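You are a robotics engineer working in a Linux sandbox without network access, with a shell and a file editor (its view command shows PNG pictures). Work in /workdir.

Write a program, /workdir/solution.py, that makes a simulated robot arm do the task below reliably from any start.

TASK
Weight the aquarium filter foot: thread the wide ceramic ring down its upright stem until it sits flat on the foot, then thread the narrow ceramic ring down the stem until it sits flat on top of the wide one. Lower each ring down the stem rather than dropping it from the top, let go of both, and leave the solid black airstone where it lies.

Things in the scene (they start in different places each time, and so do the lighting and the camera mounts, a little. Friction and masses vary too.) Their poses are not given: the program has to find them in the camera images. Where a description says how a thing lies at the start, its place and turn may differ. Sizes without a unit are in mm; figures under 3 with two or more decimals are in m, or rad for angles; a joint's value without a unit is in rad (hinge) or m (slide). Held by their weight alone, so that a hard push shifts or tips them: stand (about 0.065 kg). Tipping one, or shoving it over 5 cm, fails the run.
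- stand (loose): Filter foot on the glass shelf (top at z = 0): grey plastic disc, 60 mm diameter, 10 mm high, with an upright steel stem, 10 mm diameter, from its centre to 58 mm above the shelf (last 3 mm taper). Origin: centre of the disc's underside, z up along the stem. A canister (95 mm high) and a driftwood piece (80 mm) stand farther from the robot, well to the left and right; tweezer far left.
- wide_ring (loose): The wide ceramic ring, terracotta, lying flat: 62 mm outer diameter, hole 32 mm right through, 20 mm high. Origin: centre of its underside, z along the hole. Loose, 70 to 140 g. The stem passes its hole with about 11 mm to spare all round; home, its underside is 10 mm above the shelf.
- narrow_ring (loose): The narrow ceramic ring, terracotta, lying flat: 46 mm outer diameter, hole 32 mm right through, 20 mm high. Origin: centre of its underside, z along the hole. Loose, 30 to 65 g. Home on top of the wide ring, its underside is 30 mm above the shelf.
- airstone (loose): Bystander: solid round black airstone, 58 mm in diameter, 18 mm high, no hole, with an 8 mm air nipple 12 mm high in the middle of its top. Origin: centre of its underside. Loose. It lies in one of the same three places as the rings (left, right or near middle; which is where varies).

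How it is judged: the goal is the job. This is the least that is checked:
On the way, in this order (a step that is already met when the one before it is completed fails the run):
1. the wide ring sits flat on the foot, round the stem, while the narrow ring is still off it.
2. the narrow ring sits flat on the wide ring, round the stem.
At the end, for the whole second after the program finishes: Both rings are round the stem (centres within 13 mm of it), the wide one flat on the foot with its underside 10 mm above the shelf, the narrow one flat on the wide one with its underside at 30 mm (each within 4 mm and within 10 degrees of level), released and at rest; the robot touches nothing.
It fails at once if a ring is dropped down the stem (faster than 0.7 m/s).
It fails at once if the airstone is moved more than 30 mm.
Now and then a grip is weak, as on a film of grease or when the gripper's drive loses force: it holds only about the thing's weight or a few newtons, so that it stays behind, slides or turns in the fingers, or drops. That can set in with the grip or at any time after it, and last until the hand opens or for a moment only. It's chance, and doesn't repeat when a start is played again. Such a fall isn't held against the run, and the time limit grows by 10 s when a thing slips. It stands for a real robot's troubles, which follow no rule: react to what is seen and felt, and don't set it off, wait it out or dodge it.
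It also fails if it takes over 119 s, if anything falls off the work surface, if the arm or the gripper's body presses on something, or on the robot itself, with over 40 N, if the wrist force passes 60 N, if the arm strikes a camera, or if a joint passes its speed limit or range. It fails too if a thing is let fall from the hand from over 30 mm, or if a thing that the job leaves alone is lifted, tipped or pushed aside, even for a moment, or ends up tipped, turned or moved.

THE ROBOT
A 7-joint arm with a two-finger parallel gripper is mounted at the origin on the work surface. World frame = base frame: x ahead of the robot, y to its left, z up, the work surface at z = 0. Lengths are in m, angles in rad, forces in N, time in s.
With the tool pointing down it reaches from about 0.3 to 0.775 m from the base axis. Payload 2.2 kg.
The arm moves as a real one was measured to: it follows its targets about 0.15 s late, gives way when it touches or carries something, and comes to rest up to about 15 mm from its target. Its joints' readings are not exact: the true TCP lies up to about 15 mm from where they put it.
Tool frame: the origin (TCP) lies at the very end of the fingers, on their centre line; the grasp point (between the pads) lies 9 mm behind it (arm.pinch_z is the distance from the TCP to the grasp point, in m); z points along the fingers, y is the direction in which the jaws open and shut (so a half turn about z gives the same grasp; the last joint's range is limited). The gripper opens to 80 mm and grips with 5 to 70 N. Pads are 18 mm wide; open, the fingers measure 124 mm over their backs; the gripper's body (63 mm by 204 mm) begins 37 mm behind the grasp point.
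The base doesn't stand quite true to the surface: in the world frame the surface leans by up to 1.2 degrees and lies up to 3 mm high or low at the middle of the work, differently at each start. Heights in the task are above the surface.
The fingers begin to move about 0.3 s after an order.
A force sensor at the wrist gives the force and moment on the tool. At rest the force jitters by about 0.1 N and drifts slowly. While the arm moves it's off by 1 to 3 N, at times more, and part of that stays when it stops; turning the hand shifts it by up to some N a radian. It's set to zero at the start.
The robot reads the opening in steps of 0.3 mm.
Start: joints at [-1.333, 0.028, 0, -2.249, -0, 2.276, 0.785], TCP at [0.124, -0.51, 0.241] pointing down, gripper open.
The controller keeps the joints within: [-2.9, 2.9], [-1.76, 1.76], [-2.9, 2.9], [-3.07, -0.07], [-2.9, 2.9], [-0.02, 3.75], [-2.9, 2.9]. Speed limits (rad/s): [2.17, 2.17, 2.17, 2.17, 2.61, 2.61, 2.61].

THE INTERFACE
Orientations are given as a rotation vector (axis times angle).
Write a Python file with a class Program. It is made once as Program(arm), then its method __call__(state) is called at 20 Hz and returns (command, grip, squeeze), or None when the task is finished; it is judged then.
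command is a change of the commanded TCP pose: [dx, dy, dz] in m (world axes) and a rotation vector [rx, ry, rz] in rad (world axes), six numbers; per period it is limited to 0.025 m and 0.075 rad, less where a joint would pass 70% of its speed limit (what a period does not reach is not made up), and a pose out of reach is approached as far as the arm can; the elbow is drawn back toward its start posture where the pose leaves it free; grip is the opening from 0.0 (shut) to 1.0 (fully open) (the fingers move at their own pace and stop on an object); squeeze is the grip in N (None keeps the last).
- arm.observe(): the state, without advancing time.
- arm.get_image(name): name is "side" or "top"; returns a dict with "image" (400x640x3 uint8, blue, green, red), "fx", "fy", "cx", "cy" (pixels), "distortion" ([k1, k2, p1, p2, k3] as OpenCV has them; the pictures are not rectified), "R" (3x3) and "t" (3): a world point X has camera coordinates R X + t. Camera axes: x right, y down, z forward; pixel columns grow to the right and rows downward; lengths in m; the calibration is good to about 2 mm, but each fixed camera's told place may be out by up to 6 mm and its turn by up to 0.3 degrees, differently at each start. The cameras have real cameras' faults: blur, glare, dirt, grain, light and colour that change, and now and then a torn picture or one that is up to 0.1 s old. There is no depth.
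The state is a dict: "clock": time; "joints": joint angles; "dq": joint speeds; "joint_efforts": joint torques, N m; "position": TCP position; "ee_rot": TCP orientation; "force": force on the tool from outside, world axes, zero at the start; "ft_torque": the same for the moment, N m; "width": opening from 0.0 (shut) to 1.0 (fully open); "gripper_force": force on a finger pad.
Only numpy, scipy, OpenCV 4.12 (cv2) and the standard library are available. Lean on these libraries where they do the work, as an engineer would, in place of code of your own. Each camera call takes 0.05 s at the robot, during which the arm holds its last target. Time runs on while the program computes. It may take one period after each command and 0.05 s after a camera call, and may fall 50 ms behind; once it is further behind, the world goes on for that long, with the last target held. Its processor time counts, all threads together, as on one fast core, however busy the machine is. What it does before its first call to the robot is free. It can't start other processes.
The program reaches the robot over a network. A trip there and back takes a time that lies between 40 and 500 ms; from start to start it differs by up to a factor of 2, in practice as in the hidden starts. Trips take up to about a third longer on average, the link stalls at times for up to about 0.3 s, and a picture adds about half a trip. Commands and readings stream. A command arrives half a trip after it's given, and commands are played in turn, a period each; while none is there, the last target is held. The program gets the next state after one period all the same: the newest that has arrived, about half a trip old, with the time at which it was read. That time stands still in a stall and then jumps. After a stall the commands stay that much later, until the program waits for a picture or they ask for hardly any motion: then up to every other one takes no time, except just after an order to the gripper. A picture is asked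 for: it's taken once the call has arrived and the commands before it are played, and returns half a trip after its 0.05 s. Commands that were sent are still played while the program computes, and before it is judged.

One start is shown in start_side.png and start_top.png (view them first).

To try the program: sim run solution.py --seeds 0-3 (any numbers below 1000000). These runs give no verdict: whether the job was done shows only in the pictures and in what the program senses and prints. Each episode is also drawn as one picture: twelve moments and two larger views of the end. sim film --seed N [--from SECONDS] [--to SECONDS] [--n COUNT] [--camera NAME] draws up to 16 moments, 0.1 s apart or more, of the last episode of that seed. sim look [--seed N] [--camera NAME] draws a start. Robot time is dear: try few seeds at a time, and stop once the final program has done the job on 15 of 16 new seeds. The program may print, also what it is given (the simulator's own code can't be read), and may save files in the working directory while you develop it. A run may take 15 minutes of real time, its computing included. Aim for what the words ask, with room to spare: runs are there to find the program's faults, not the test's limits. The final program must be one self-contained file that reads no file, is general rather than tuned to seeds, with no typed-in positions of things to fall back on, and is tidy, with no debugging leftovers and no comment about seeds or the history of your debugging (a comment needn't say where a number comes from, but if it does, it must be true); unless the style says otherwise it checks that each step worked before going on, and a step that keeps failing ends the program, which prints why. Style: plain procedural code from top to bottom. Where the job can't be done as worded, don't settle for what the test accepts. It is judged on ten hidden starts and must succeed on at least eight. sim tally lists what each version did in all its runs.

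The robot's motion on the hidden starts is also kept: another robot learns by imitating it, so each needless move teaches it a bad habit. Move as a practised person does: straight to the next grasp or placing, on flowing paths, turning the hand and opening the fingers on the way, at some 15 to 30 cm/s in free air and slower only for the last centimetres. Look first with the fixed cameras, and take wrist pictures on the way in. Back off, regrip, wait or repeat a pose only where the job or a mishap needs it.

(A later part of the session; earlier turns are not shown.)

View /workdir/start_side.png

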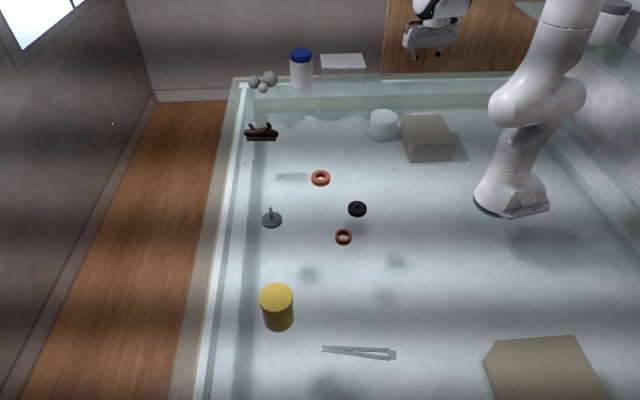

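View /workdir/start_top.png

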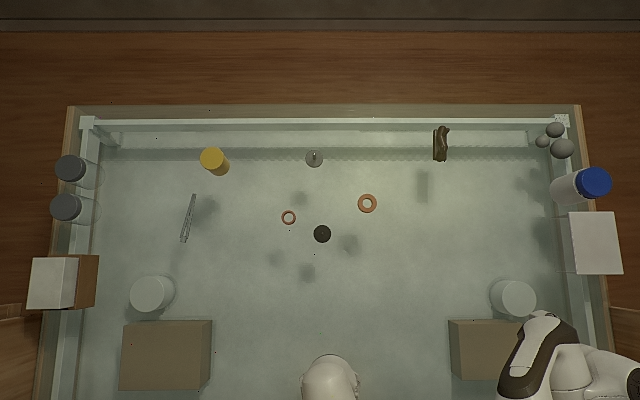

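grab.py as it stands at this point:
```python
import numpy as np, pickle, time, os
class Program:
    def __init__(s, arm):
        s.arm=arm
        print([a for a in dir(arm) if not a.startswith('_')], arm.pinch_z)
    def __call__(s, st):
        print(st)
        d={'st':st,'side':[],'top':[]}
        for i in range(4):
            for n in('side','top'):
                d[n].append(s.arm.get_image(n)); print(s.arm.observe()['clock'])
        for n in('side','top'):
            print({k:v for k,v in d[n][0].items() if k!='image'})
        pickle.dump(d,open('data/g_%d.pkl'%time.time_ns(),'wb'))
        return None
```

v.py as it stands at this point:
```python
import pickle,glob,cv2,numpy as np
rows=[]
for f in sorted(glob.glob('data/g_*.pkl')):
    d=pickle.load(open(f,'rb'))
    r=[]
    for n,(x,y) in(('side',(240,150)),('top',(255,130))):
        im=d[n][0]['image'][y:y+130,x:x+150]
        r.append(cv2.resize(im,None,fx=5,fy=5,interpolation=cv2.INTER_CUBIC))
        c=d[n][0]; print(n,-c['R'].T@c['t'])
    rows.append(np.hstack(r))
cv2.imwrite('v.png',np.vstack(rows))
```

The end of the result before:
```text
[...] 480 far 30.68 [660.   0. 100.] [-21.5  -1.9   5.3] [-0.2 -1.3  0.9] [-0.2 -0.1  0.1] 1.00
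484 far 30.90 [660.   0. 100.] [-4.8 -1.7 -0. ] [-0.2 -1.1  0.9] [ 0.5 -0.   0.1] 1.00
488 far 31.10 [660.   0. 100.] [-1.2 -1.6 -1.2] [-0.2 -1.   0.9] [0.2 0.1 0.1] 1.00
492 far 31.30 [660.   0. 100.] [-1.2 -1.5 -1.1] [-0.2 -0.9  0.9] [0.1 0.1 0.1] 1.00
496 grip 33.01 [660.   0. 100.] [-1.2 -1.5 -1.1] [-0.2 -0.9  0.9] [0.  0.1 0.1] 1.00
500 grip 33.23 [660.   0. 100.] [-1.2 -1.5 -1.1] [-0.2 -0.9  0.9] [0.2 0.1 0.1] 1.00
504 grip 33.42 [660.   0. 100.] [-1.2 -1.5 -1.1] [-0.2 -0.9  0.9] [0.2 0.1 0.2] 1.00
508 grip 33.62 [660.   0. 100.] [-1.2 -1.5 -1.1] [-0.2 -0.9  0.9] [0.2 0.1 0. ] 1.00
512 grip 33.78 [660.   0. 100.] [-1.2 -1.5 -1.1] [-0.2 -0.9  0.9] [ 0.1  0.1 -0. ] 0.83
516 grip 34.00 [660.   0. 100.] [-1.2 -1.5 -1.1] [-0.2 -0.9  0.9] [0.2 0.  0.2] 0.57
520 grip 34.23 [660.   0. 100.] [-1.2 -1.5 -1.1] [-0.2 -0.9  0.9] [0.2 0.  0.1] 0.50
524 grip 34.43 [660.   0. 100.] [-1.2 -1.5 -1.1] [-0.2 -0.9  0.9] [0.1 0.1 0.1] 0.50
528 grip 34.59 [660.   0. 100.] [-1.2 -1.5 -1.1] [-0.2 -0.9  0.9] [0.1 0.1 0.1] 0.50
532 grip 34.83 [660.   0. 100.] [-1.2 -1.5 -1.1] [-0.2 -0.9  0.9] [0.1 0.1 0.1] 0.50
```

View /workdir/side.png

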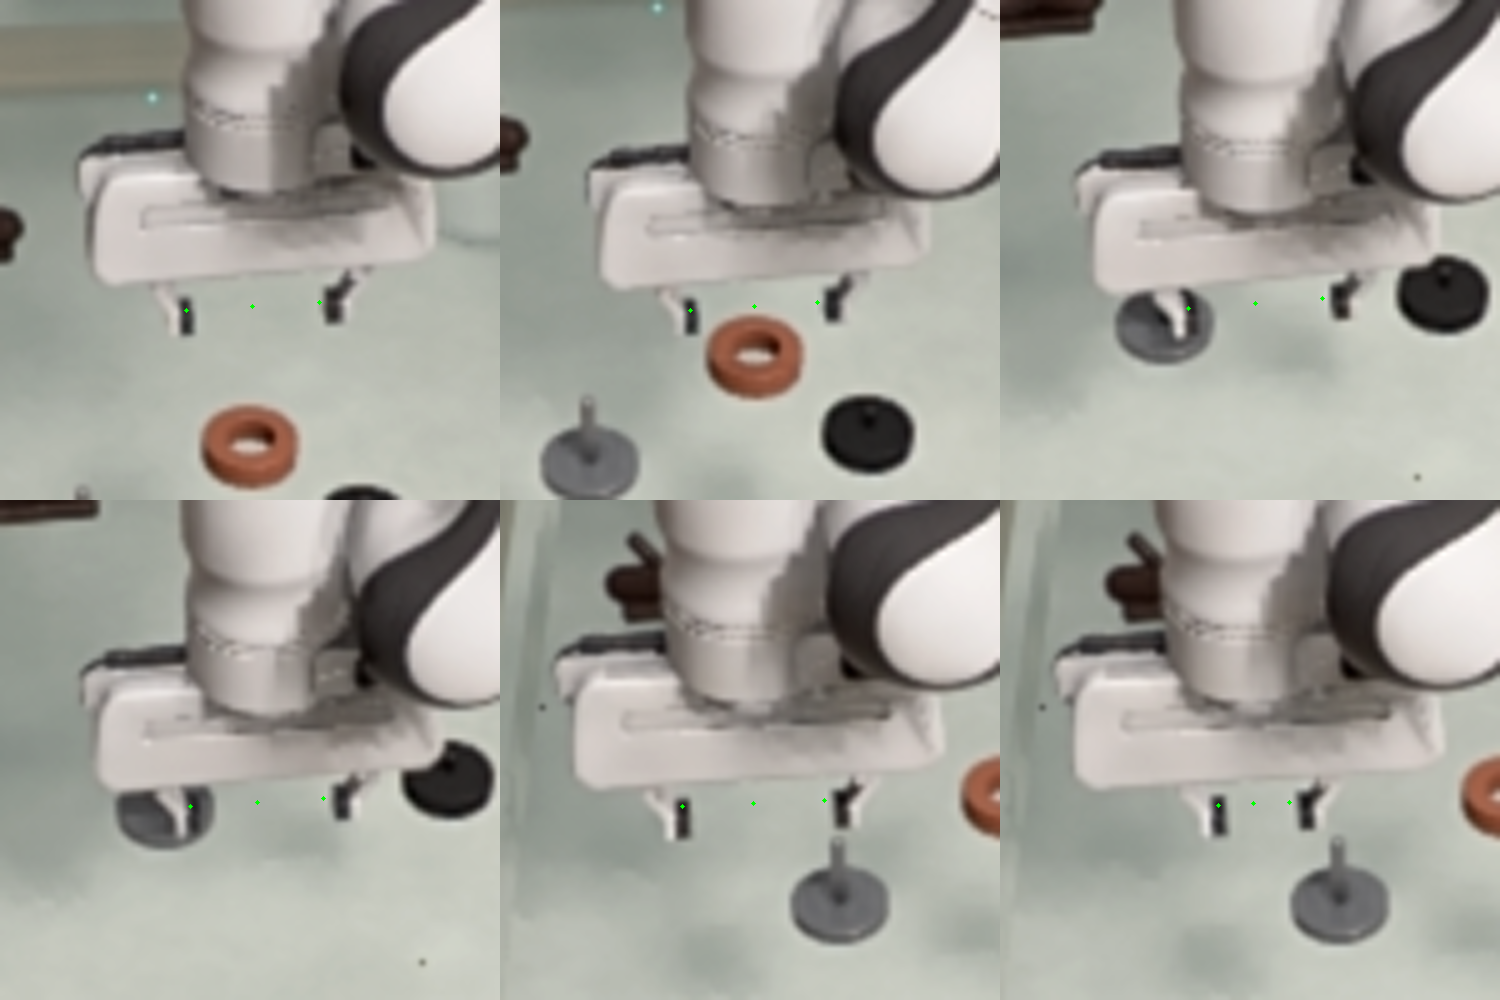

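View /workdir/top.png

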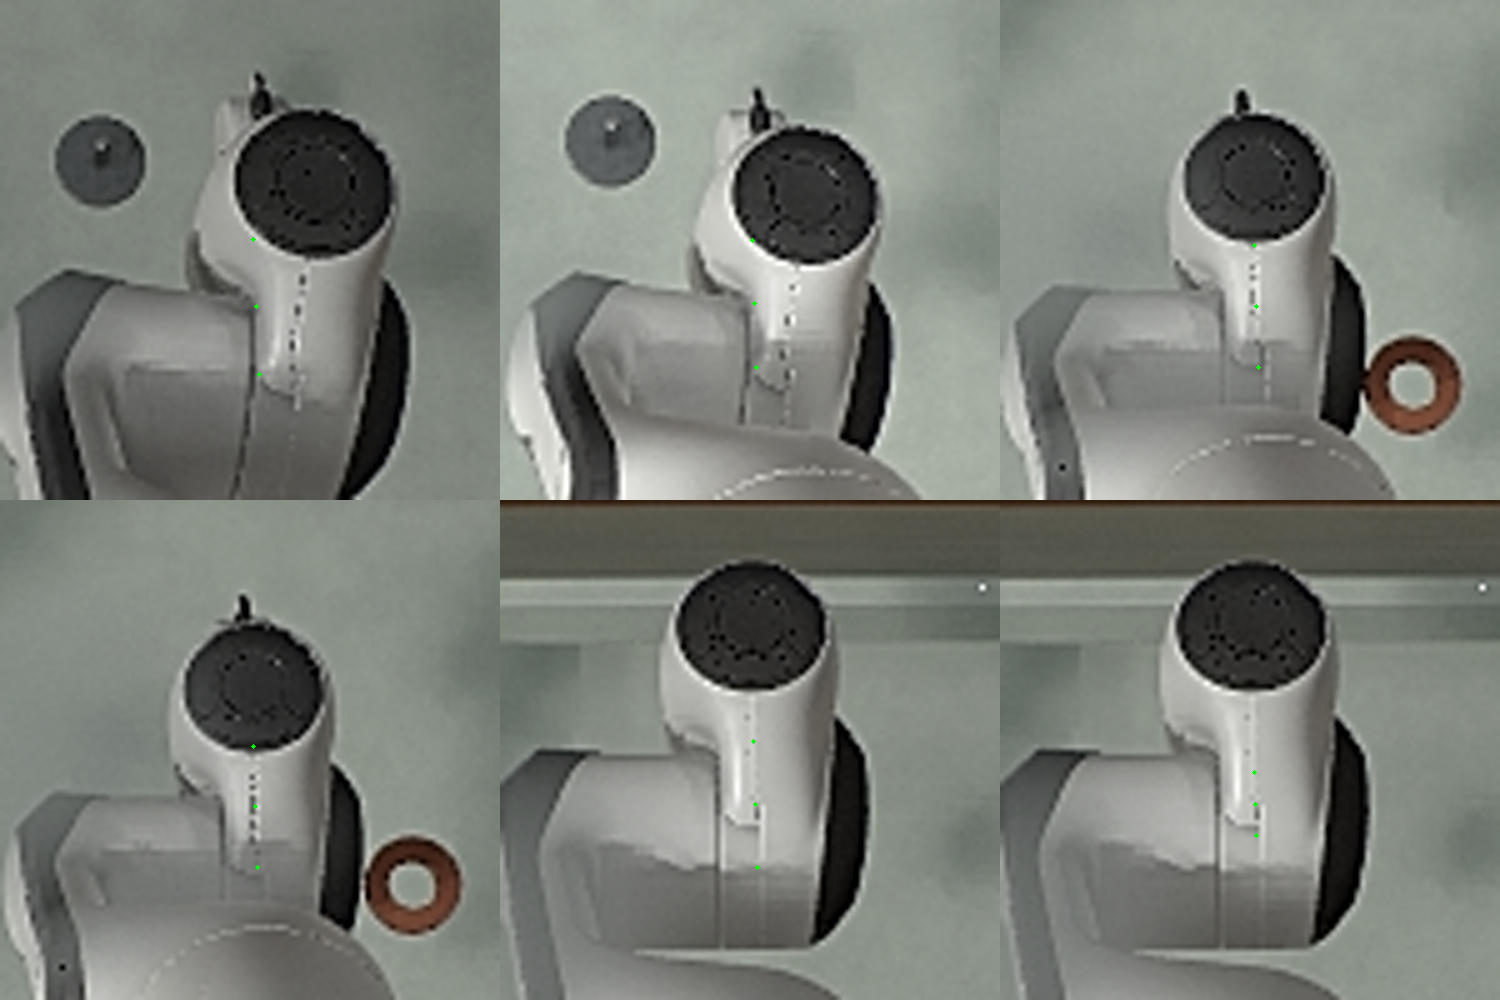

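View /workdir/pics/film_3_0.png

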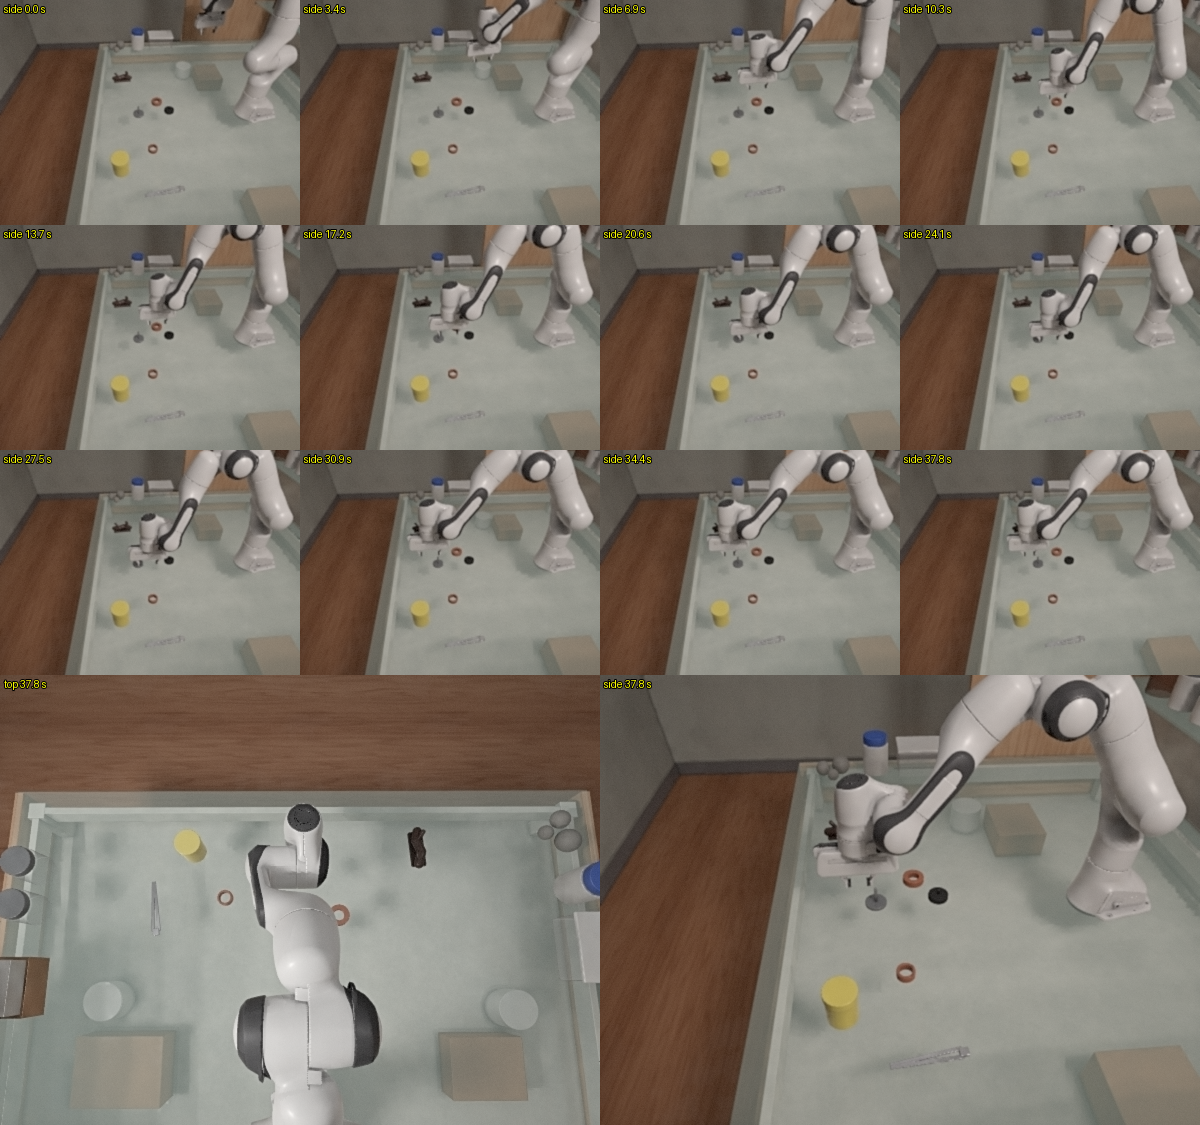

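```bash
cd /workdir; cat > grab.py <<'E'
import pickle, time
class Program:
    def __init__(s, arm): s.arm=arm
    def __call__(s, st):
        d={'st':st,'side':[s.arm.get_image('side')],'top':[s.arm.get_image('top')]}
        pickle.dump(d,open('data/g_%d.pkl'%time.time_ns(),'wb'))
E
sim run grab.py --seeds 2-15 | grep seed
cat > v.py <<'E'
import pickle,glob,cv2,numpy as np
def proj(c,X):
    K=np.array([[c['fx'],0,c['cx']],[0,c['fy'],c['cy']],[0,0,1]])
    return cv2.projectPoints(np.array(X,float).reshape(-1,3),cv2.Rodrigues(c['R'])[0],c['t'],K,c['distortion'])[0][:,0]
xs=np.arange(.8,.3,-.002); ys=np.arange(.36,-.36,-.002)
G=np.stack([*np.meshgrid(xs,ys,indexing='ij'),np.full((len(xs),len(ys)),.01)],-1)
T={'side':[],'top':[]}
for f in sorted(glob.glob('data/g_*.pkl')):
    d=pickle.load(open(f,'rb'))
    for n in T:
        c=d[n][0]; m=proj(c,G).reshape(*G.shape[:2],2).astype('f4')
        T[n].append(cv2.remap(c['image'],m,None,cv2.INTER_CUBIC))
for n in T: cv2.imwrite(n+'.png',np.vstack([np.hstack(T[n][i:i+4]) for i in range(0,16,4)]))
E
python3 v.py
cat > fk.py <<'E'
import pickle,glob,numpy as np
from scipy.spatial.transform import Rotation as Ro
np.set_printoptions(precision=2,suppress=True,linewidth=200)
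DH=[(0,0,.333),(0,-1,0),(0,1,.316),(.0825,1,0),(-.0825,-1,.384),(0,1,0),(.088,1,0)]
def fk(q):
    T=np.eye(4);F=[]
    for (a,k,d),t in zip(DH,q):
        ca,sa=np.cos(k*np.pi/2),np.sin(k*np.pi/2);c,s=np.cos(t),np.sin(t)
        T=T@np.array([[c,-s,0,a],[s*ca,c*ca,-sa,-d*sa],[s*sa,c*sa,ca,d*ca],[0,0,0,1]]);F.append(T)
    return F
log,pics=pickle.load(open(sorted(glob.glob('data/e1_*'))[-1],'rb'))
for st,*_ in log[::60]:
    T=fk(st['joints'])[-1]
    print(T[:3,:3].T@(st['position']-T[:3,3])*1e3,np.degrees((Ro.from_matrix(T[:3,:3]).inv()*Ro.from_rotvec(st['ee_rot'])).as_rotvec()),st['joints'])
print(fk(log[300][0]['joints'])[5])
E
python3 fk.py
```

View /workdir/side.png

View /workdir/top.png

```text
seed 2: ran (2.65 s)
seed 3: ran (2.06 s)
seed 4: ran (2.09 s)
seed 5: ran (2.64 s)
seed 6: ran (2.13 s)
seed 7: ran (2.18 s)
seed 8: ran (2.38 s)
seed 9: ran (2.27 s)
seed 10: ran (2.41 s)
seed 11: ran (2.48 s)
seed 12: ran (2.16 s)
seed 13: ran (2.69 s)
seed 14: ran (2.24 s)
seed 15: ran (2.61 s)
[ -0.   -0.  219.2] [  0.  -0. -45.] [-1.33  0.03  0.   -2.25 -0.    2.28  0.79]
[ -0.    0.  219.2] [  0.  -0. -45.] [-0.66  0.18  0.4  -2.42 -0.11  2.56  2.15]
[ -0.    0.  219.2] [  0.  -0. -45.] [-0.33  0.41  0.12 -2.33 -0.11  2.71  2.23]
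[ -0.    0.  219.2] [ -0.  -0. -45.] [-0.25  0.41  0.05 -2.32 -0.06  2.71  2.22]
[ -0.    0.  219.2] [ -0.  -0. -45.] [-0.23  0.41  0.02 -2.33 -0.04  2.72  2.19]
[ -0.    0.  219.2] [ -0.  -0. -45.] [-0.03  0.54  0.03 -2.16 -0.03  2.68  2.35]
[ -0.    0.  219.2] [ -0.  -0. -45.] [-0.03  0.56  0.02 -2.16 -0.02  2.72  2.35]
[ -0.    0.  219.2] [ -0.  -0. -45.] [-0.02  0.55  0.02 -2.15 -0.02  2.72  2.35]
[ -0.    0.  219.2] [ -0.  -0. -45.] [-0.02  0.54  0.02 -1.89 -0.02  2.46  2.35]
[[ 1.    0.02  0.02  0.47]
 [ 0.02 -0.   -1.   -0.  ]
 [-0.02  1.   -0.    0.25]
 [ 0.    0.    0.    1.  ]]
```

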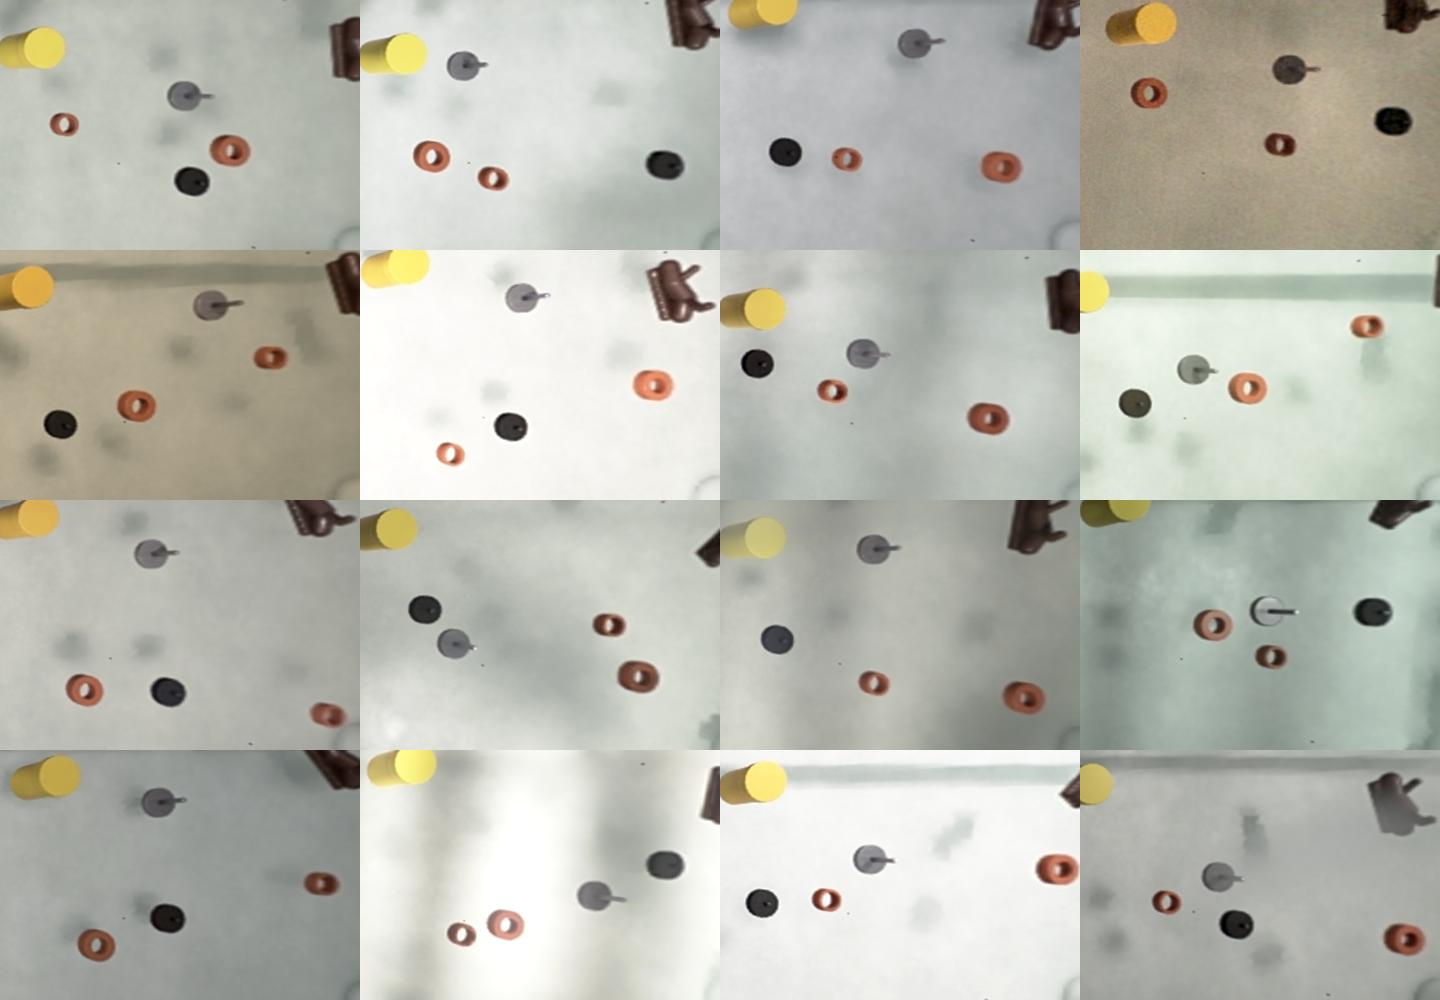

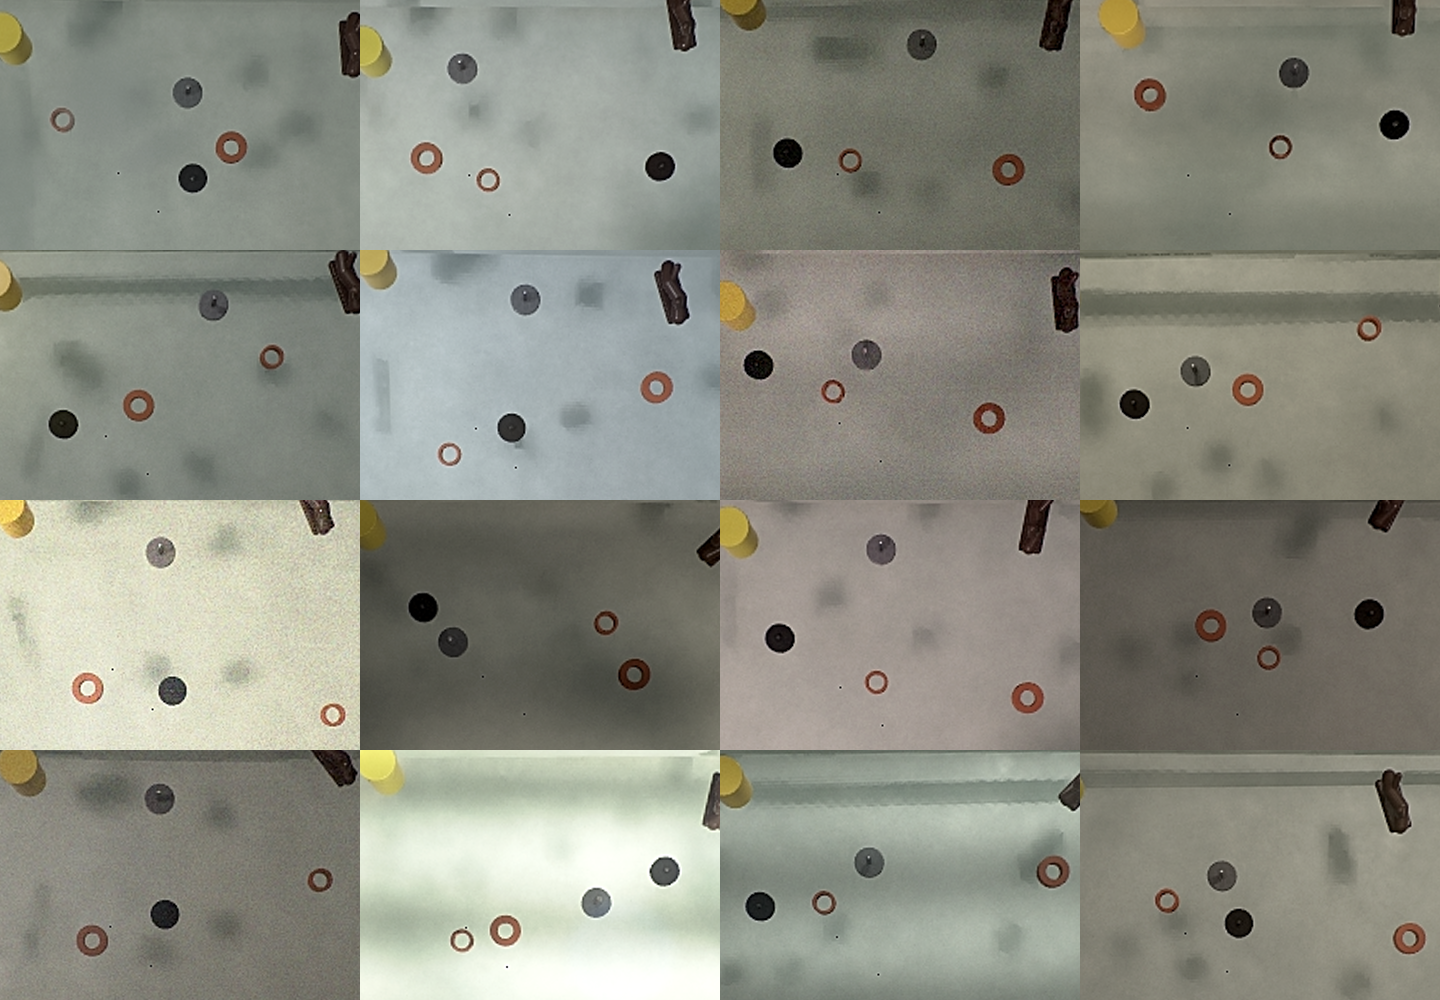

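```bash
cd /workdir; cat > per.py <<'E'
import cv2, numpy as np
from scipy.ndimage import maximum_filter
SIZE={'stand':(.030,.010),'wide':(.031,.020),'narrow':(.023,.020),'airstone':(.029,.018)}
def prep(p):
    p['K']=np.array([[p['fx'],0,p['cx']],[0,p['fy'],p['cy']],[0,0,1]]); p['rvec']=cv2.Rodrigues(p['R'])[0]
    im=p['image']; bg=cv2.medianBlur(im,51)
    lg=np.log(cv2.GaussianBlur(im.astype('f4'),(0,0),.6)+15); rel=lg-np.log(bg.astype('f4')+15)
    p['red']=rel[...,2]-rel[...,1]; p['dark']=-rel.mean(2); p['yellow']=rel[...,1]-rel[...,0]
    g=cv2.GaussianBlur(im.astype('f4'),(0,0),.6)
    lvl=np.median(im[130:260,230:420],axis=(0,1)); g=g/lvl.astype('f4')
    for k,f in(('grey',g.mean(2)),('ring',g[...,:2].mean(2)-2*(g[...,2]-g[...,1])/(g[...,2]+g[...,1]+.2))):
        p[k]=np.dstack([cv2.Sobel(f,-1,1,0,scale=1/8),cv2.Sobel(f,-1,0,1,scale=1/8)])
    return p
def proj(p,X):
    X=np.asarray(X,float)
    return cv2.projectPoints(X.reshape(-1,3),p['rvec'],p['t'],p['K'],p['distortion'])[0].reshape(*X.shape[:-1],2)
def back(c,uv,z):
    n=cv2.undistortPoints(np.array([[uv]],float),c['K'],c['distortion'])[0,0]
    d=c['R'].T@np.r_[n,1]; o=-c['R'].T@c['t']
    return o+d*(z-o[2])/d[2]
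A=np.linspace(0,2*np.pi,48,endpoint=False); CIRC=np.c_[np.cos(A),np.sin(A),0*A]
def cyl(r,h): return np.r_[CIRC*r-[0,0,h/2],CIRC*r+[0,0,h/2]]
def outline(px,n=48):
    h=cv2.convexHull(px.astype('f4'))[:,0].astype(float); h=np.r_[h,h[:1]]
    e=np.diff(h,axis=0); l=np.linalg.norm(e,axis=1); s=np.r_[0,np.cumsum(l)]
    u=(np.arange(n)+.5)/n*s[-1]; i=np.searchsorted(s,u)-1
    t=e[i]/l[i,None]
    return h[i]+t*(u-s[i])[:,None], np.c_[t[:,1],-t[:,0]]
def match(field,pts,nrm,reach,either=False):
    best=np.zeros(2)
    for span,step in((reach,.75),(.8,.1)):
        a=np.arange(-span,span+1e-6,step); sh=best+np.stack(np.meshgrid(a,a),-1).reshape(-1,2)
        g=cv2.remap(field,(sh[:,None]+pts).astype('f4'),None,cv2.INTER_LINEAR if step>.5 else cv2.INTER_CUBIC)
        al=(g*nrm).sum(2); mag=np.linalg.norm(g,axis=2)
        if either: al=np.maximum(al,-.7*al)
        sc=(al/(mag+.04)).mean(1)
        i=np.argmax(sc if step>.5 else (al/np.sqrt(mag+.04)).mean(1)); best=sh[i]
    return best,sc[i]
def spots(p,n=14):
    f=cv2.GaussianBlur(np.abs(p['dark'])+2*np.maximum(p['red'],0),(0,0),5)
    v,u=np.nonzero(f==maximum_filter(f,15)); o=np.argsort(-f[v,u])
    X=[back(p,(u[i],v[i]),.01) for i in o]
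    return [x for x in X if x[0]>.28 and x[0]<.78 and abs(x[1])<.4][:n]
def fit(p,name,xy,reach):
    r,h=SIZE[name]; c=np.r_[xy[:2],h/2]
    pts,nrm=outline(proj(p,c+cyl(r,h)))
    sh,sc=match(p['ring' if name in('wide','narrow') else 'grey'],pts,nrm,reach,name=='stand')
    uv=proj(p,c)+sh
    top=(proj(p,c+CIRC*(r-.006)+[0,0,h/2])+sh).astype('f4')[None]
    return uv,sc,np.median(cv2.remap(p['red'],top,None,1)),np.median(cv2.remap(p['dark'],top,None,1))
if __name__=='__main__':
    import pickle,glob,time
    np.set_printoptions(precision=2,suppress=True,linewidth=200)
    for k,f in enumerate(sorted(glob.glob('data/g_*.pkl'))):
        d=pickle.load(open(f,'rb')); t=time.process_time(); S,T=prep(d['side'][0]),prep(d['top'][0])
        print('seed',k,'%.3f'%(time.process_time()-t))
        for x in spots(T):
            o=[]
            for name in SIZE:
                a=fit(T,name,x,6); y=back(T,a[0],SIZE[name][1]/2); b=fit(S,name,y,8)
                o.append('%s %.2f %.2f'%(name[0],a[1],b[1]) ); 
                if name=='stand' or a[1]+b[1]>m: m=a[1]+b[1]; e='red %.2f %.2f dark %.2f %.2f'%(a[2],b[2],a[3],b[3])+str((back(S,b[0],y[2])-y)[:2]*1e3)
            if m>.75: print('  ',x[:2],' | '.join(o),e)
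        print('   t %.3f'%(time.process_time()-t))
E
python3 per.py
```

```text
seed 0 0.104
   [ 0.7  -0.34] s 0.54 0.60 | w 0.41 0.59 | n 0.49 0.59 | a 0.44 0.52 red 0.25 0.25 dark 1.12 0.89[-11.75   3.23]
   [ 0.44 -0.03] s 0.90 0.89 | w 0.85 0.75 | n 0.37 0.86 | a 0.91 0.87 red -0.00 0.05 dark 1.28 1.26[-7.91 -3.07]
   [ 0.51 -0.11] s 0.84 0.80 | w 0.91 0.89 | n 0.22 0.75 | a 0.82 0.83 red 0.44 0.39 dark 0.55 0.45[-5.99  2.56]
   [0.7  0.32] s 0.48 0.42 | w 0.51 0.48 | n 0.45 0.47 | a 0.46 0.36 red 0.11 0.10 dark 0.22 0.20[-7.26  3.2 ]
   [ 0.61 -0.02] s 0.86 0.78 | w 0.80 0.53 | n 0.47 0.64 | a 0.86 0.73 red 0.01 0.02 dark 0.50 0.46[-7.75  2.46]
   [0.56 0.24] s 0.38 0.41 | w 0.30 0.34 | n 0.86 0.89 | a 0.29 0.34 red 0.15 0.33 dark 0.27 0.50[-8.96 -3.32]
   t 0.327
seed 1 0.064
   [ 0.47 -0.24] s 0.90 0.86 | w 0.83 0.76 | n 0.61 0.85 | a 0.90 0.84 red 0.13 0.05 dark 1.61 1.04[  1.31 -14.7 ]
   [ 0.76 -0.28] s 0.54 0.58 | w 0.40 0.63 | n 0.43 0.57 | a 0.41 0.53 red 0.22 0.25 dark 1.20 1.02[ -2.14 -13.71]
   [0.48 0.23] s 0.85 0.83 | w 0.91 0.88 | n 0.25 0.62 | a 0.84 0.84 red 0.40 0.43 dark 0.53 0.53[ 3.47 -9.37]
   [0.67 0.16] s 0.86 0.80 | w 0.80 0.53 | n 0.43 0.64 | a 0.86 0.76 red 0.03 0.01 dark 0.54 0.54[ 4.13 -5.7 ]
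   [0.44 0.11] s 0.40 0.48 | w 0.33 0.35 | n 0.91 0.89 | a 0.30 0.36 red 0.24 0.32 dark 0.45 0.51[  3.67 -10.03]
   [0.68 0.32] s 0.45 0.53 | w 0.47 0.55 | n 0.39 0.56 | a 0.41 0.47 red 0.08 0.08 dark 0.19 0.29[6.65 0.09]
   t 0.290
seed 2 0.057
   [ 0.75 -0.31] s 0.57 0.62 | w 0.48 0.55 | n 0.65 0.63 | a 0.43 0.59 red 0.27 0.34 dark 1.38 1.15[2.32 8.78]
   [0.49 0.23] s 0.92 0.88 | w 0.86 0.70 | n 0.60 0.83 | a 0.92 0.87 red 0.04 0.05 dark 1.82 1.44[0.6  0.45]
   [ 0.46 -0.22] s 0.84 0.76 | w 0.92 0.88 | n 0.30 0.76 | a 0.84 0.79 red 0.52 0.41 dark 0.60 0.41[ 5.35 14.58]
   [0.77 0.3 ] s 0.53 0.43 | w 0.53 0.48 | n 0.43 0.41 | a 0.46 0.31 red 0.14 0.08 dark 0.45 0.21[1.27 7.76]
   [ 0.71 -0.04] s 0.87 0.78 | w 0.83 0.57 | n 0.47 0.66 | a 0.87 0.73 red 0.03 0.03 dark 0.59 0.49[1.09 9.39]
   [0.48 0.1 ] s 0.42 0.50 | w 0.42 0.46 | n 0.92 0.88 | a 0.33 0.43 red 0.30 0.37 dark 0.41 0.44[2.69 7.37]
   t 0.284
seed 3 0.059
   [ 0.55 -0.27] s 0.91 0.89 | w 0.82 0.80 | n 0.73 0.88 | a 0.91 0.88 red 0.01 0.04 dark 2.01 1.40[ 5.78 -2.44]
   [0.61 0.22] s 0.86 0.78 | w 0.92 0.89 | n 0.40 0.65 | a 0.85 0.81 red 0.50 0.46 dark 0.65 0.44[3.5  2.14]
   [ 0.65 -0.07] s 0.88 0.84 | w 0.83 0.55 | n 0.39 0.76 | a 0.88 0.79 red 0.04 0.06 dark 0.79 0.78[5.06 3.97]
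   [ 0.51 -0.04] s 0.41 0.57 | w 0.35 0.44 | n 0.93 0.90 | a 0.32 0.47 red 0.28 0.33 dark 0.66 0.78[5.42 0.48]
   [0.74 0.26] s 0.26 0.32 | w 0.43 0.61 | n 0.36 0.65 | a 0.24 0.28 red 0.14 0.19 dark 0.11 0.50[ 7.58 11.45]
   t 0.282
seed 4 0.058
   [ 0.71 -0.34] s 0.57 0.58 | w 0.51 0.68 | n 0.59 0.62 | a 0.46 0.61 red 0.30 0.33 dark 1.25 1.08[ 1.8  -8.34]
   [0.45 0.23] s 0.91 0.89 | w 0.84 0.72 | n 0.48 0.81 | a 0.91 0.88 red 0.06 0.07 dark 1.37 1.36[-1.33  1.61]
   [0.49 0.08] s 0.84 0.79 | w 0.91 0.90 | n 0.24 0.67 | a 0.83 0.82 red 0.43 0.42 dark 0.51 0.46[-0.78  4.48]
   [0.71 0.34] s 0.52 0.51 | w 0.53 0.53 | n 0.51 0.56 | a 0.47 0.46 red 0.16 0.18 dark 0.53 0.47[-2.53 14.96]
   [ 0.59 -0.18] s 0.49 0.59 | w 0.47 0.41 | n 0.90 0.89 | a 0.47 0.47 red 0.30 0.34 dark 0.50 0.49[-1.04  3.12]
   [ 0.69 -0.07] s 0.78 0.78 | w 0.73 0.60 | n 0.44 0.65 | a 0.78 0.73 red 0.04 0.05 dark 0.43 0.38[-1.44  1.33]
   t 0.288
seed 5 0.060
   [ 0.7  -0.27] s 0.56 0.55 | w 0.41 0.64 | n 0.62 0.61 | a 0.41 0.58 red 0.21 0.30 dark 1.10 1.04[3.01 0.76]
   [0.45 0.06] s 0.88 0.87 | w 0.83 0.48 | n 0.48 0.86 | a 0.90 0.84 red 0.04 0.05 dark 1.18 1.16[ 1.   -2.99]
   [ 0.53 -0.24] s 0.81 0.77 | w 0.90 0.87 | n 0.44 0.78 | a 0.80 0.79 red 0.47 0.34 dark 0.49 0.33[4.99 6.39]
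   [0.76 0.32] s 0.49 0.38 | w 0.50 0.48 | n 0.44 0.45 | a 0.44 0.32 red 0.12 0.07 dark 0.28 0.23[2.93 3.67]
   [0.7  0.03] s 0.85 0.77 | w 0.79 0.51 | n 0.45 0.63 | a 0.85 0.71 red 0.02 0.03 dark 0.53 0.46[2.4  2.98]
   [0.39 0.18] s 0.37 0.40 | w 0.33 0.32 | n 0.90 0.86 | a 0.30 0.31 red 0.22 0.30 dark 0.37 0.34[ 0.24 -1.44]
   t 0.286
seed 6 0.059
   [ 0.69 -0.33] s 0.55 0.61 | w 0.52 0.67 | n 0.61 0.62 | a 0.47 0.62 red 0.34 0.33 dark 1.19 1.30[-30.78  -5.27]
   [0.57 0.28] s 0.91 0.88 | w 0.83 0.61 | n 0.75 0.75 | a 0.91 0.87 red 0.02 0.10 dark 1.72 1.45[ 1.58 -1.91]
   [ 0.47 -0.18] s 0.86 0.83 | w 0.93 0.90 | n 0.20 0.80 | a 0.86 0.86 red 0.57 0.44 dark 0.76 0.60[-0.33  1.36]
   [0.59 0.07] s 0.86 0.79 | w 0.83 0.58 | n 0.58 0.62 | a 0.86 0.75 red 0.04 0.03 dark 0.55 0.40[1.57 1.86]
   [0.52 0.14] s 0.43 0.45 | w 0.42 0.39 | n 0.92 0.89 | a 0.32 0.37 red 0.38 0.41 dark 0.48 0.42[1.35 1.91]
   [0.68 0.33] s 0.44 0.61 | w 0.47 0.57 | n 0.40 0.51 | a 0.36 0.54 red 0.13 0.13 dark 0.13 0.55[ 7.27 12.26]
   t 0.287
seed 7 0.059
   [ 0.71 -0.39] s 0.52 0.58 | w 0.46 0.62 | n 0.63 0.57 | a 0.44 0.57 red 0.33 0.30 dark 1.31 1.12[ 4.39 -3.56]
   [0.49 0.25] s 0.91 0.87 | w 0.84 0.68 | n 0.77 0.76 | a 0.91 0.85 red 0.13 0.05 dark 1.62 1.07[ 0.5  -4.96]
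   [0.52 0.03] s 0.84 0.76 | w 0.91 0.88 | n 0.34 0.68 | a 0.83 0.80 red 0.47 0.38 dark 0.50 0.38[3.23 0.57]
   [0.7  0.39] s 0.49 0.47 | w 0.51 0.49 | n 0.44 0.54 | a 0.45 0.44 red 0.13 0.07 dark 0.51 0.34[1.41 0.81]
   [ 0.65 -0.22] s 0.41 0.56 | w 0.34 0.49 | n 0.90 0.87 | a 0.31 0.48 red 0.34 0.33 dark 0.48 0.39[3.75 4.23]
   [0.55 0.13] s 0.88 0.79 | w 0.84 0.55 | n 0.43 0.62 | a 0.88 0.76 red 0.01 -0.01 dark 0.58 0.48[ 2.48 -0.53]
   t 0.282
seed 8 0.059
   [ 0.78 -0.27] s 0.54 0.53 | w 0.41 0.64 | n 0.55 0.58 | a 0.40 0.58 red 0.18 0.16 dark 0.95 0.57[-4.75 -5.27]
   [0.42 0.02] s 0.89 0.88 | w 0.83 0.76 | n 0.50 0.84 | a 0.90 0.87 red -0.02 0.03 dark 1.06 1.09[-3.9   3.71]
   [0.76 0.32] s 0.51 0.48 | w 0.57 0.51 | n 0.46 0.37 | a 0.43 0.39 red 0.14 0.15 dark 0.26 0.26[-4.43 18.98]
   [0.43 0.19] s 0.82 0.79 | w 0.90 0.89 | n 0.27 0.66 | a 0.80 0.82 red 0.37 0.43 dark 0.39 0.47[-3.66  6.79]
   [0.7  0.04] s 0.84 0.79 | w 0.79 0.59 | n 0.53 0.67 | a 0.84 0.74 red 0.05 0.04 dark 0.44 0.39[-4.33 14.53]
   [ 0.37 -0.31] s 0.41 0.59 | w 0.38 0.50 | n 0.90 0.87 | a 0.34 0.47 red 0.29 0.32 dark 0.47 0.47[-0.07  9.78]
   t 0.284
seed 9 0.058
   [ 0.74 -0.38] s 0.52 0.48 | w 0.50 0.61 | n 0.68 0.56 | a 0.42 0.50 red 0.38 0.23 dark 1.45 0.99[  2.65 -14.11]
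   [0.59 0.24] s 0.91 0.86 | w 0.83 0.64 | n 0.73 0.76 | a 0.91 0.85 red 0.01 0.02 dark 1.71 1.17[-5.52 -7.68]
   [ 0.45 -0.18] s 0.87 0.84 | w 0.93 0.89 | n 0.25 0.74 | a 0.86 0.86 red 0.54 0.30 dark 0.79 0.65[-4.41 -8.06]
   [0.51 0.18] s 0.88 0.78 | w 0.85 0.58 | n 0.42 0.55 | a 0.88 0.76 red 0.02 0.02 dark 0.64 0.43[-4.46 -5.36]
   [ 0.56 -0.13] s 0.43 0.59 | w 0.34 0.38 | n 0.93 0.89 | a 0.30 0.48 red 0.32 0.27 dark 0.49 0.61[-3.63 -5.99]
   [0.74 0.35] s 0.30 0.56 | w 0.49 0.55 | n 0.34 0.56 | a 0.27 0.52 red 0.11 0.12 dark 0.13 0.61[0.85 1.53]
   t 0.283
seed 10 0.060
   [ 0.76 -0.27] s 0.48 0.59 | w 0.50 0.57 | n 0.50 0.64 | a 0.41 0.57 red 0.33 0.21 dark 1.23 1.02[18.5   7.66]
   [0.53 0.24] s 0.91 0.88 | w 0.85 0.72 | n 0.80 0.73 | a 0.91 0.87 red 0.11 -0.01 dark 1.66 0.90[-3.8   1.05]
   [ 0.41 -0.26] s 0.83 0.72 | w 0.91 0.87 | n 0.29 0.79 | a 0.82 0.75 red 0.51 0.38 dark 0.54 0.32[-0.2   7.06]
   [0.7  0.04] s 0.85 0.79 | w 0.80 0.55 | n 0.51 0.65 | a 0.84 0.75 red 0.05 0.04 dark 0.52 0.41[-0.76 11.16]
   [0.44 0.05] s 0.38 0.56 | w 0.36 0.42 | n 0.92 0.89 | a 0.30 0.39 red 0.29 0.32 dark 0.47 0.45[-1.57  5.55]
   [0.72 0.31] s 0.45 0.43 | w 0.49 0.42 | n 0.38 0.29 | a 0.39 0.39 red 0.07 0.03 dark 0.20 0.08[ 0.2 14.8]
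   t 0.290
seed 11 0.059
   [ 0.57 -0.22] s 0.92 0.89 | w 0.85 0.81 | n 0.88 0.86 | a 0.92 0.88 red 0.14 0.02 dark 1.73 0.99[  2.55 -12.93]
   [ 0.77 -0.25] s 0.56 0.60 | w 0.44 0.53 | n 0.73 0.57 | a 0.41 0.57 red 0.31 0.13 dark 1.13 1.21[ 2.88 -9.93]
   [0.55 0.1 ] s 0.83 0.74 | w 0.92 0.86 | n 0.25 0.68 | a 0.82 0.78 red 0.50 0.28 dark 0.53 0.24[ 1.96 -4.19]
   [ 0.58 -0.01] s 0.87 0.58 | w 0.84 0.53 | n 0.46 0.46 | a 0.87 0.52 red 0.04 0.03 dark 0.61 0.08[ 0.95 -4.43]
   [ 0.49 -0.02] s 0.41 0.56 | w 0.36 0.44 | n 0.92 0.86 | a 0.34 0.41 red 0.30 0.23 dark 0.44 0.52[ 2.06 -5.07]
   [0.77 0.33] s 0.40 0.59 | w 0.49 0.53 | n 0.45 0.45 | a 0.38 0.55 red 0.12 0.09 dark 0.02 0.65[2.45 0.64]
   t 0.290
seed 12 0.057
   [ 0.77 -0.32] s 0.56 0.59 | w 0.41 0.72 | n 0.62 0.67 | a 0.45 0.62 red 0.22 0.35 dark 1.03 1.10[-7.81 -7.92]
   [0.47 0.03] s 0.90 0.88 | w 0.86 0.76 | n 0.45 0.87 | a 0.91 0.87 red -0.00 0.08 dark 1.20 1.30[ -9.23 -10.29]
   [0.42 0.18] s 0.85 0.80 | w 0.91 0.89 | n 0.28 0.62 | a 0.84 0.83 red 0.30 0.42 dark 0.47 0.56[-8.89 -7.62]
   [0.7  0.04] s 0.86 0.79 | w 0.82 0.55 | n 0.43 0.66 | a 0.86 0.74 red 0.04 0.05 dark 0.51 0.51[-8.24 -1.98]
   [0.74 0.3 ] s 0.53 0.42 | w 0.43 0.50 | n 0.51 0.44 | a 0.44 0.33 red 0.11 0.13 dark 0.42 0.31[ 8.14 15.33]
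   [ 0.54 -0.28] s 0.43 0.60 | w 0.42 0.42 | n 0.91 0.88 | a 0.30 0.48 red 0.24 0.32 dark 0.57 0.54[-7.13 -2.03]
   t 0.286
seed 13 0.061
   [ 0.72 -0.36] s 0.49 0.60 | w 0.46 0.60 | n 0.58 0.62 | a 0.43 0.60 red 0.14 0.16 dark 0.89 0.81[ 8.45 -7.69]
   [ 0.56 -0.25] s 0.89 0.85 | w 0.79 0.74 | n 0.45 0.81 | a 0.89 0.83 red -0.00 0.01 dark 0.94 0.79[11.37 -6.92]
   [0.45 0.07] s 0.86 0.79 | w 0.90 0.84 | n 0.10 0.69 | a 0.85 0.81 red 0.35 0.26 dark 0.70 0.34[12.13 -0.34]
   [ 0.5  -0.11] s 0.87 0.78 | w 0.81 0.52 | n 0.44 0.71 | a 0.87 0.73 red -0.01 0.02 dark 0.63 0.52[12.39 -1.59]
   [0.43 0.16] s 0.38 0.47 | w 0.36 0.30 | n 0.89 0.86 | a 0.35 0.35 red 0.19 0.19 dark 0.51 0.46[12.64  0.74]
   [0.74 0.3 ] s 0.23 0.52 | w 0.41 0.49 | n 0.33 0.49 | a 0.22 0.46 red 0.07 0.07 dark 0.15 0.22[17.92  5.69]
   t 0.283
seed 14 0.059
   [0.49 0.28] s 0.90 0.86 | w 0.81 0.48 | n 0.36 0.79 | a 0.90 0.84 red -0.02 0.03 dark 1.35 1.23[ 5.06 -7.93]
   [ 0.72 -0.36] s 0.58 0.58 | w 0.46 0.57 | n 0.62 0.59 | a 0.52 0.59 red 0.12 0.23 dark 0.95 1.11[  9.61 -20.29]
   [ 0.56 -0.31] s 0.79 0.82 | w 0.89 0.89 | n 0.57 0.83 | a 0.78 0.84 red 0.36 0.36 dark 0.57 0.47[ 4.95 -9.51]
   [0.57 0.06] s 0.84 0.79 | w 0.80 0.52 | n 0.49 0.66 | a 0.84 0.73 red 0.00 0.01 dark 0.52 0.48[ 5.41 -5.98]
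   [0.71 0.33] s 0.48 0.53 | w 0.47 0.56 | n 0.39 0.50 | a 0.37 0.46 red 0.10 0.14 dark 0.24 0.54[ 7.68 -2.6 ]
   [0.5  0.16] s 0.39 0.45 | w 0.35 0.34 | n 0.90 0.88 | a 0.30 0.33 red 0.25 0.31 dark 0.49 0.55[ 6.11 -5.12]
   t 0.286
seed 15 0.059
   [0.46 0.04] s 0.90 0.88 | w 0.86 0.74 | n 0.40 0.84 | a 0.91 0.87 red 0.10 0.04 dark 1.54 1.21[-3.64  0.02]
   [ 0.71 -0.26] s 0.54 0.60 | w 0.45 0.56 | n 0.61 0.51 | a 0.48 0.55 red 0.16 0.07 dark 0.96 0.65[-7.6   1.89]
   [ 0.42 -0.31] s 0.84 0.82 | w 0.91 0.89 | n 0.54 0.80 | a 0.84 0.83 red 0.42 0.38 dark 0.45 0.41[-1.35  9.39]
   [0.55 0.08] s 0.87 0.77 | w 0.84 0.56 | n 0.45 0.61 | a 0.87 0.73 red 0.04 0.01 dark 0.56 0.41[-2.71  2.93]
   [0.5  0.19] s 0.39 0.44 | w 0.37 0.37 | n 0.91 0.89 | a 0.32 0.35 red 0.34 0.34 dark 0.50 0.57[-2.63  1.03]
   [0.72 0.39] s 0.48 0.52 | w 0.50 0.54 | n 0.43 0.53 | a 0.45 0.49 red 0.10 0.10 dark 0.27 0.69[-0.83  0.18]
   t 0.290
```

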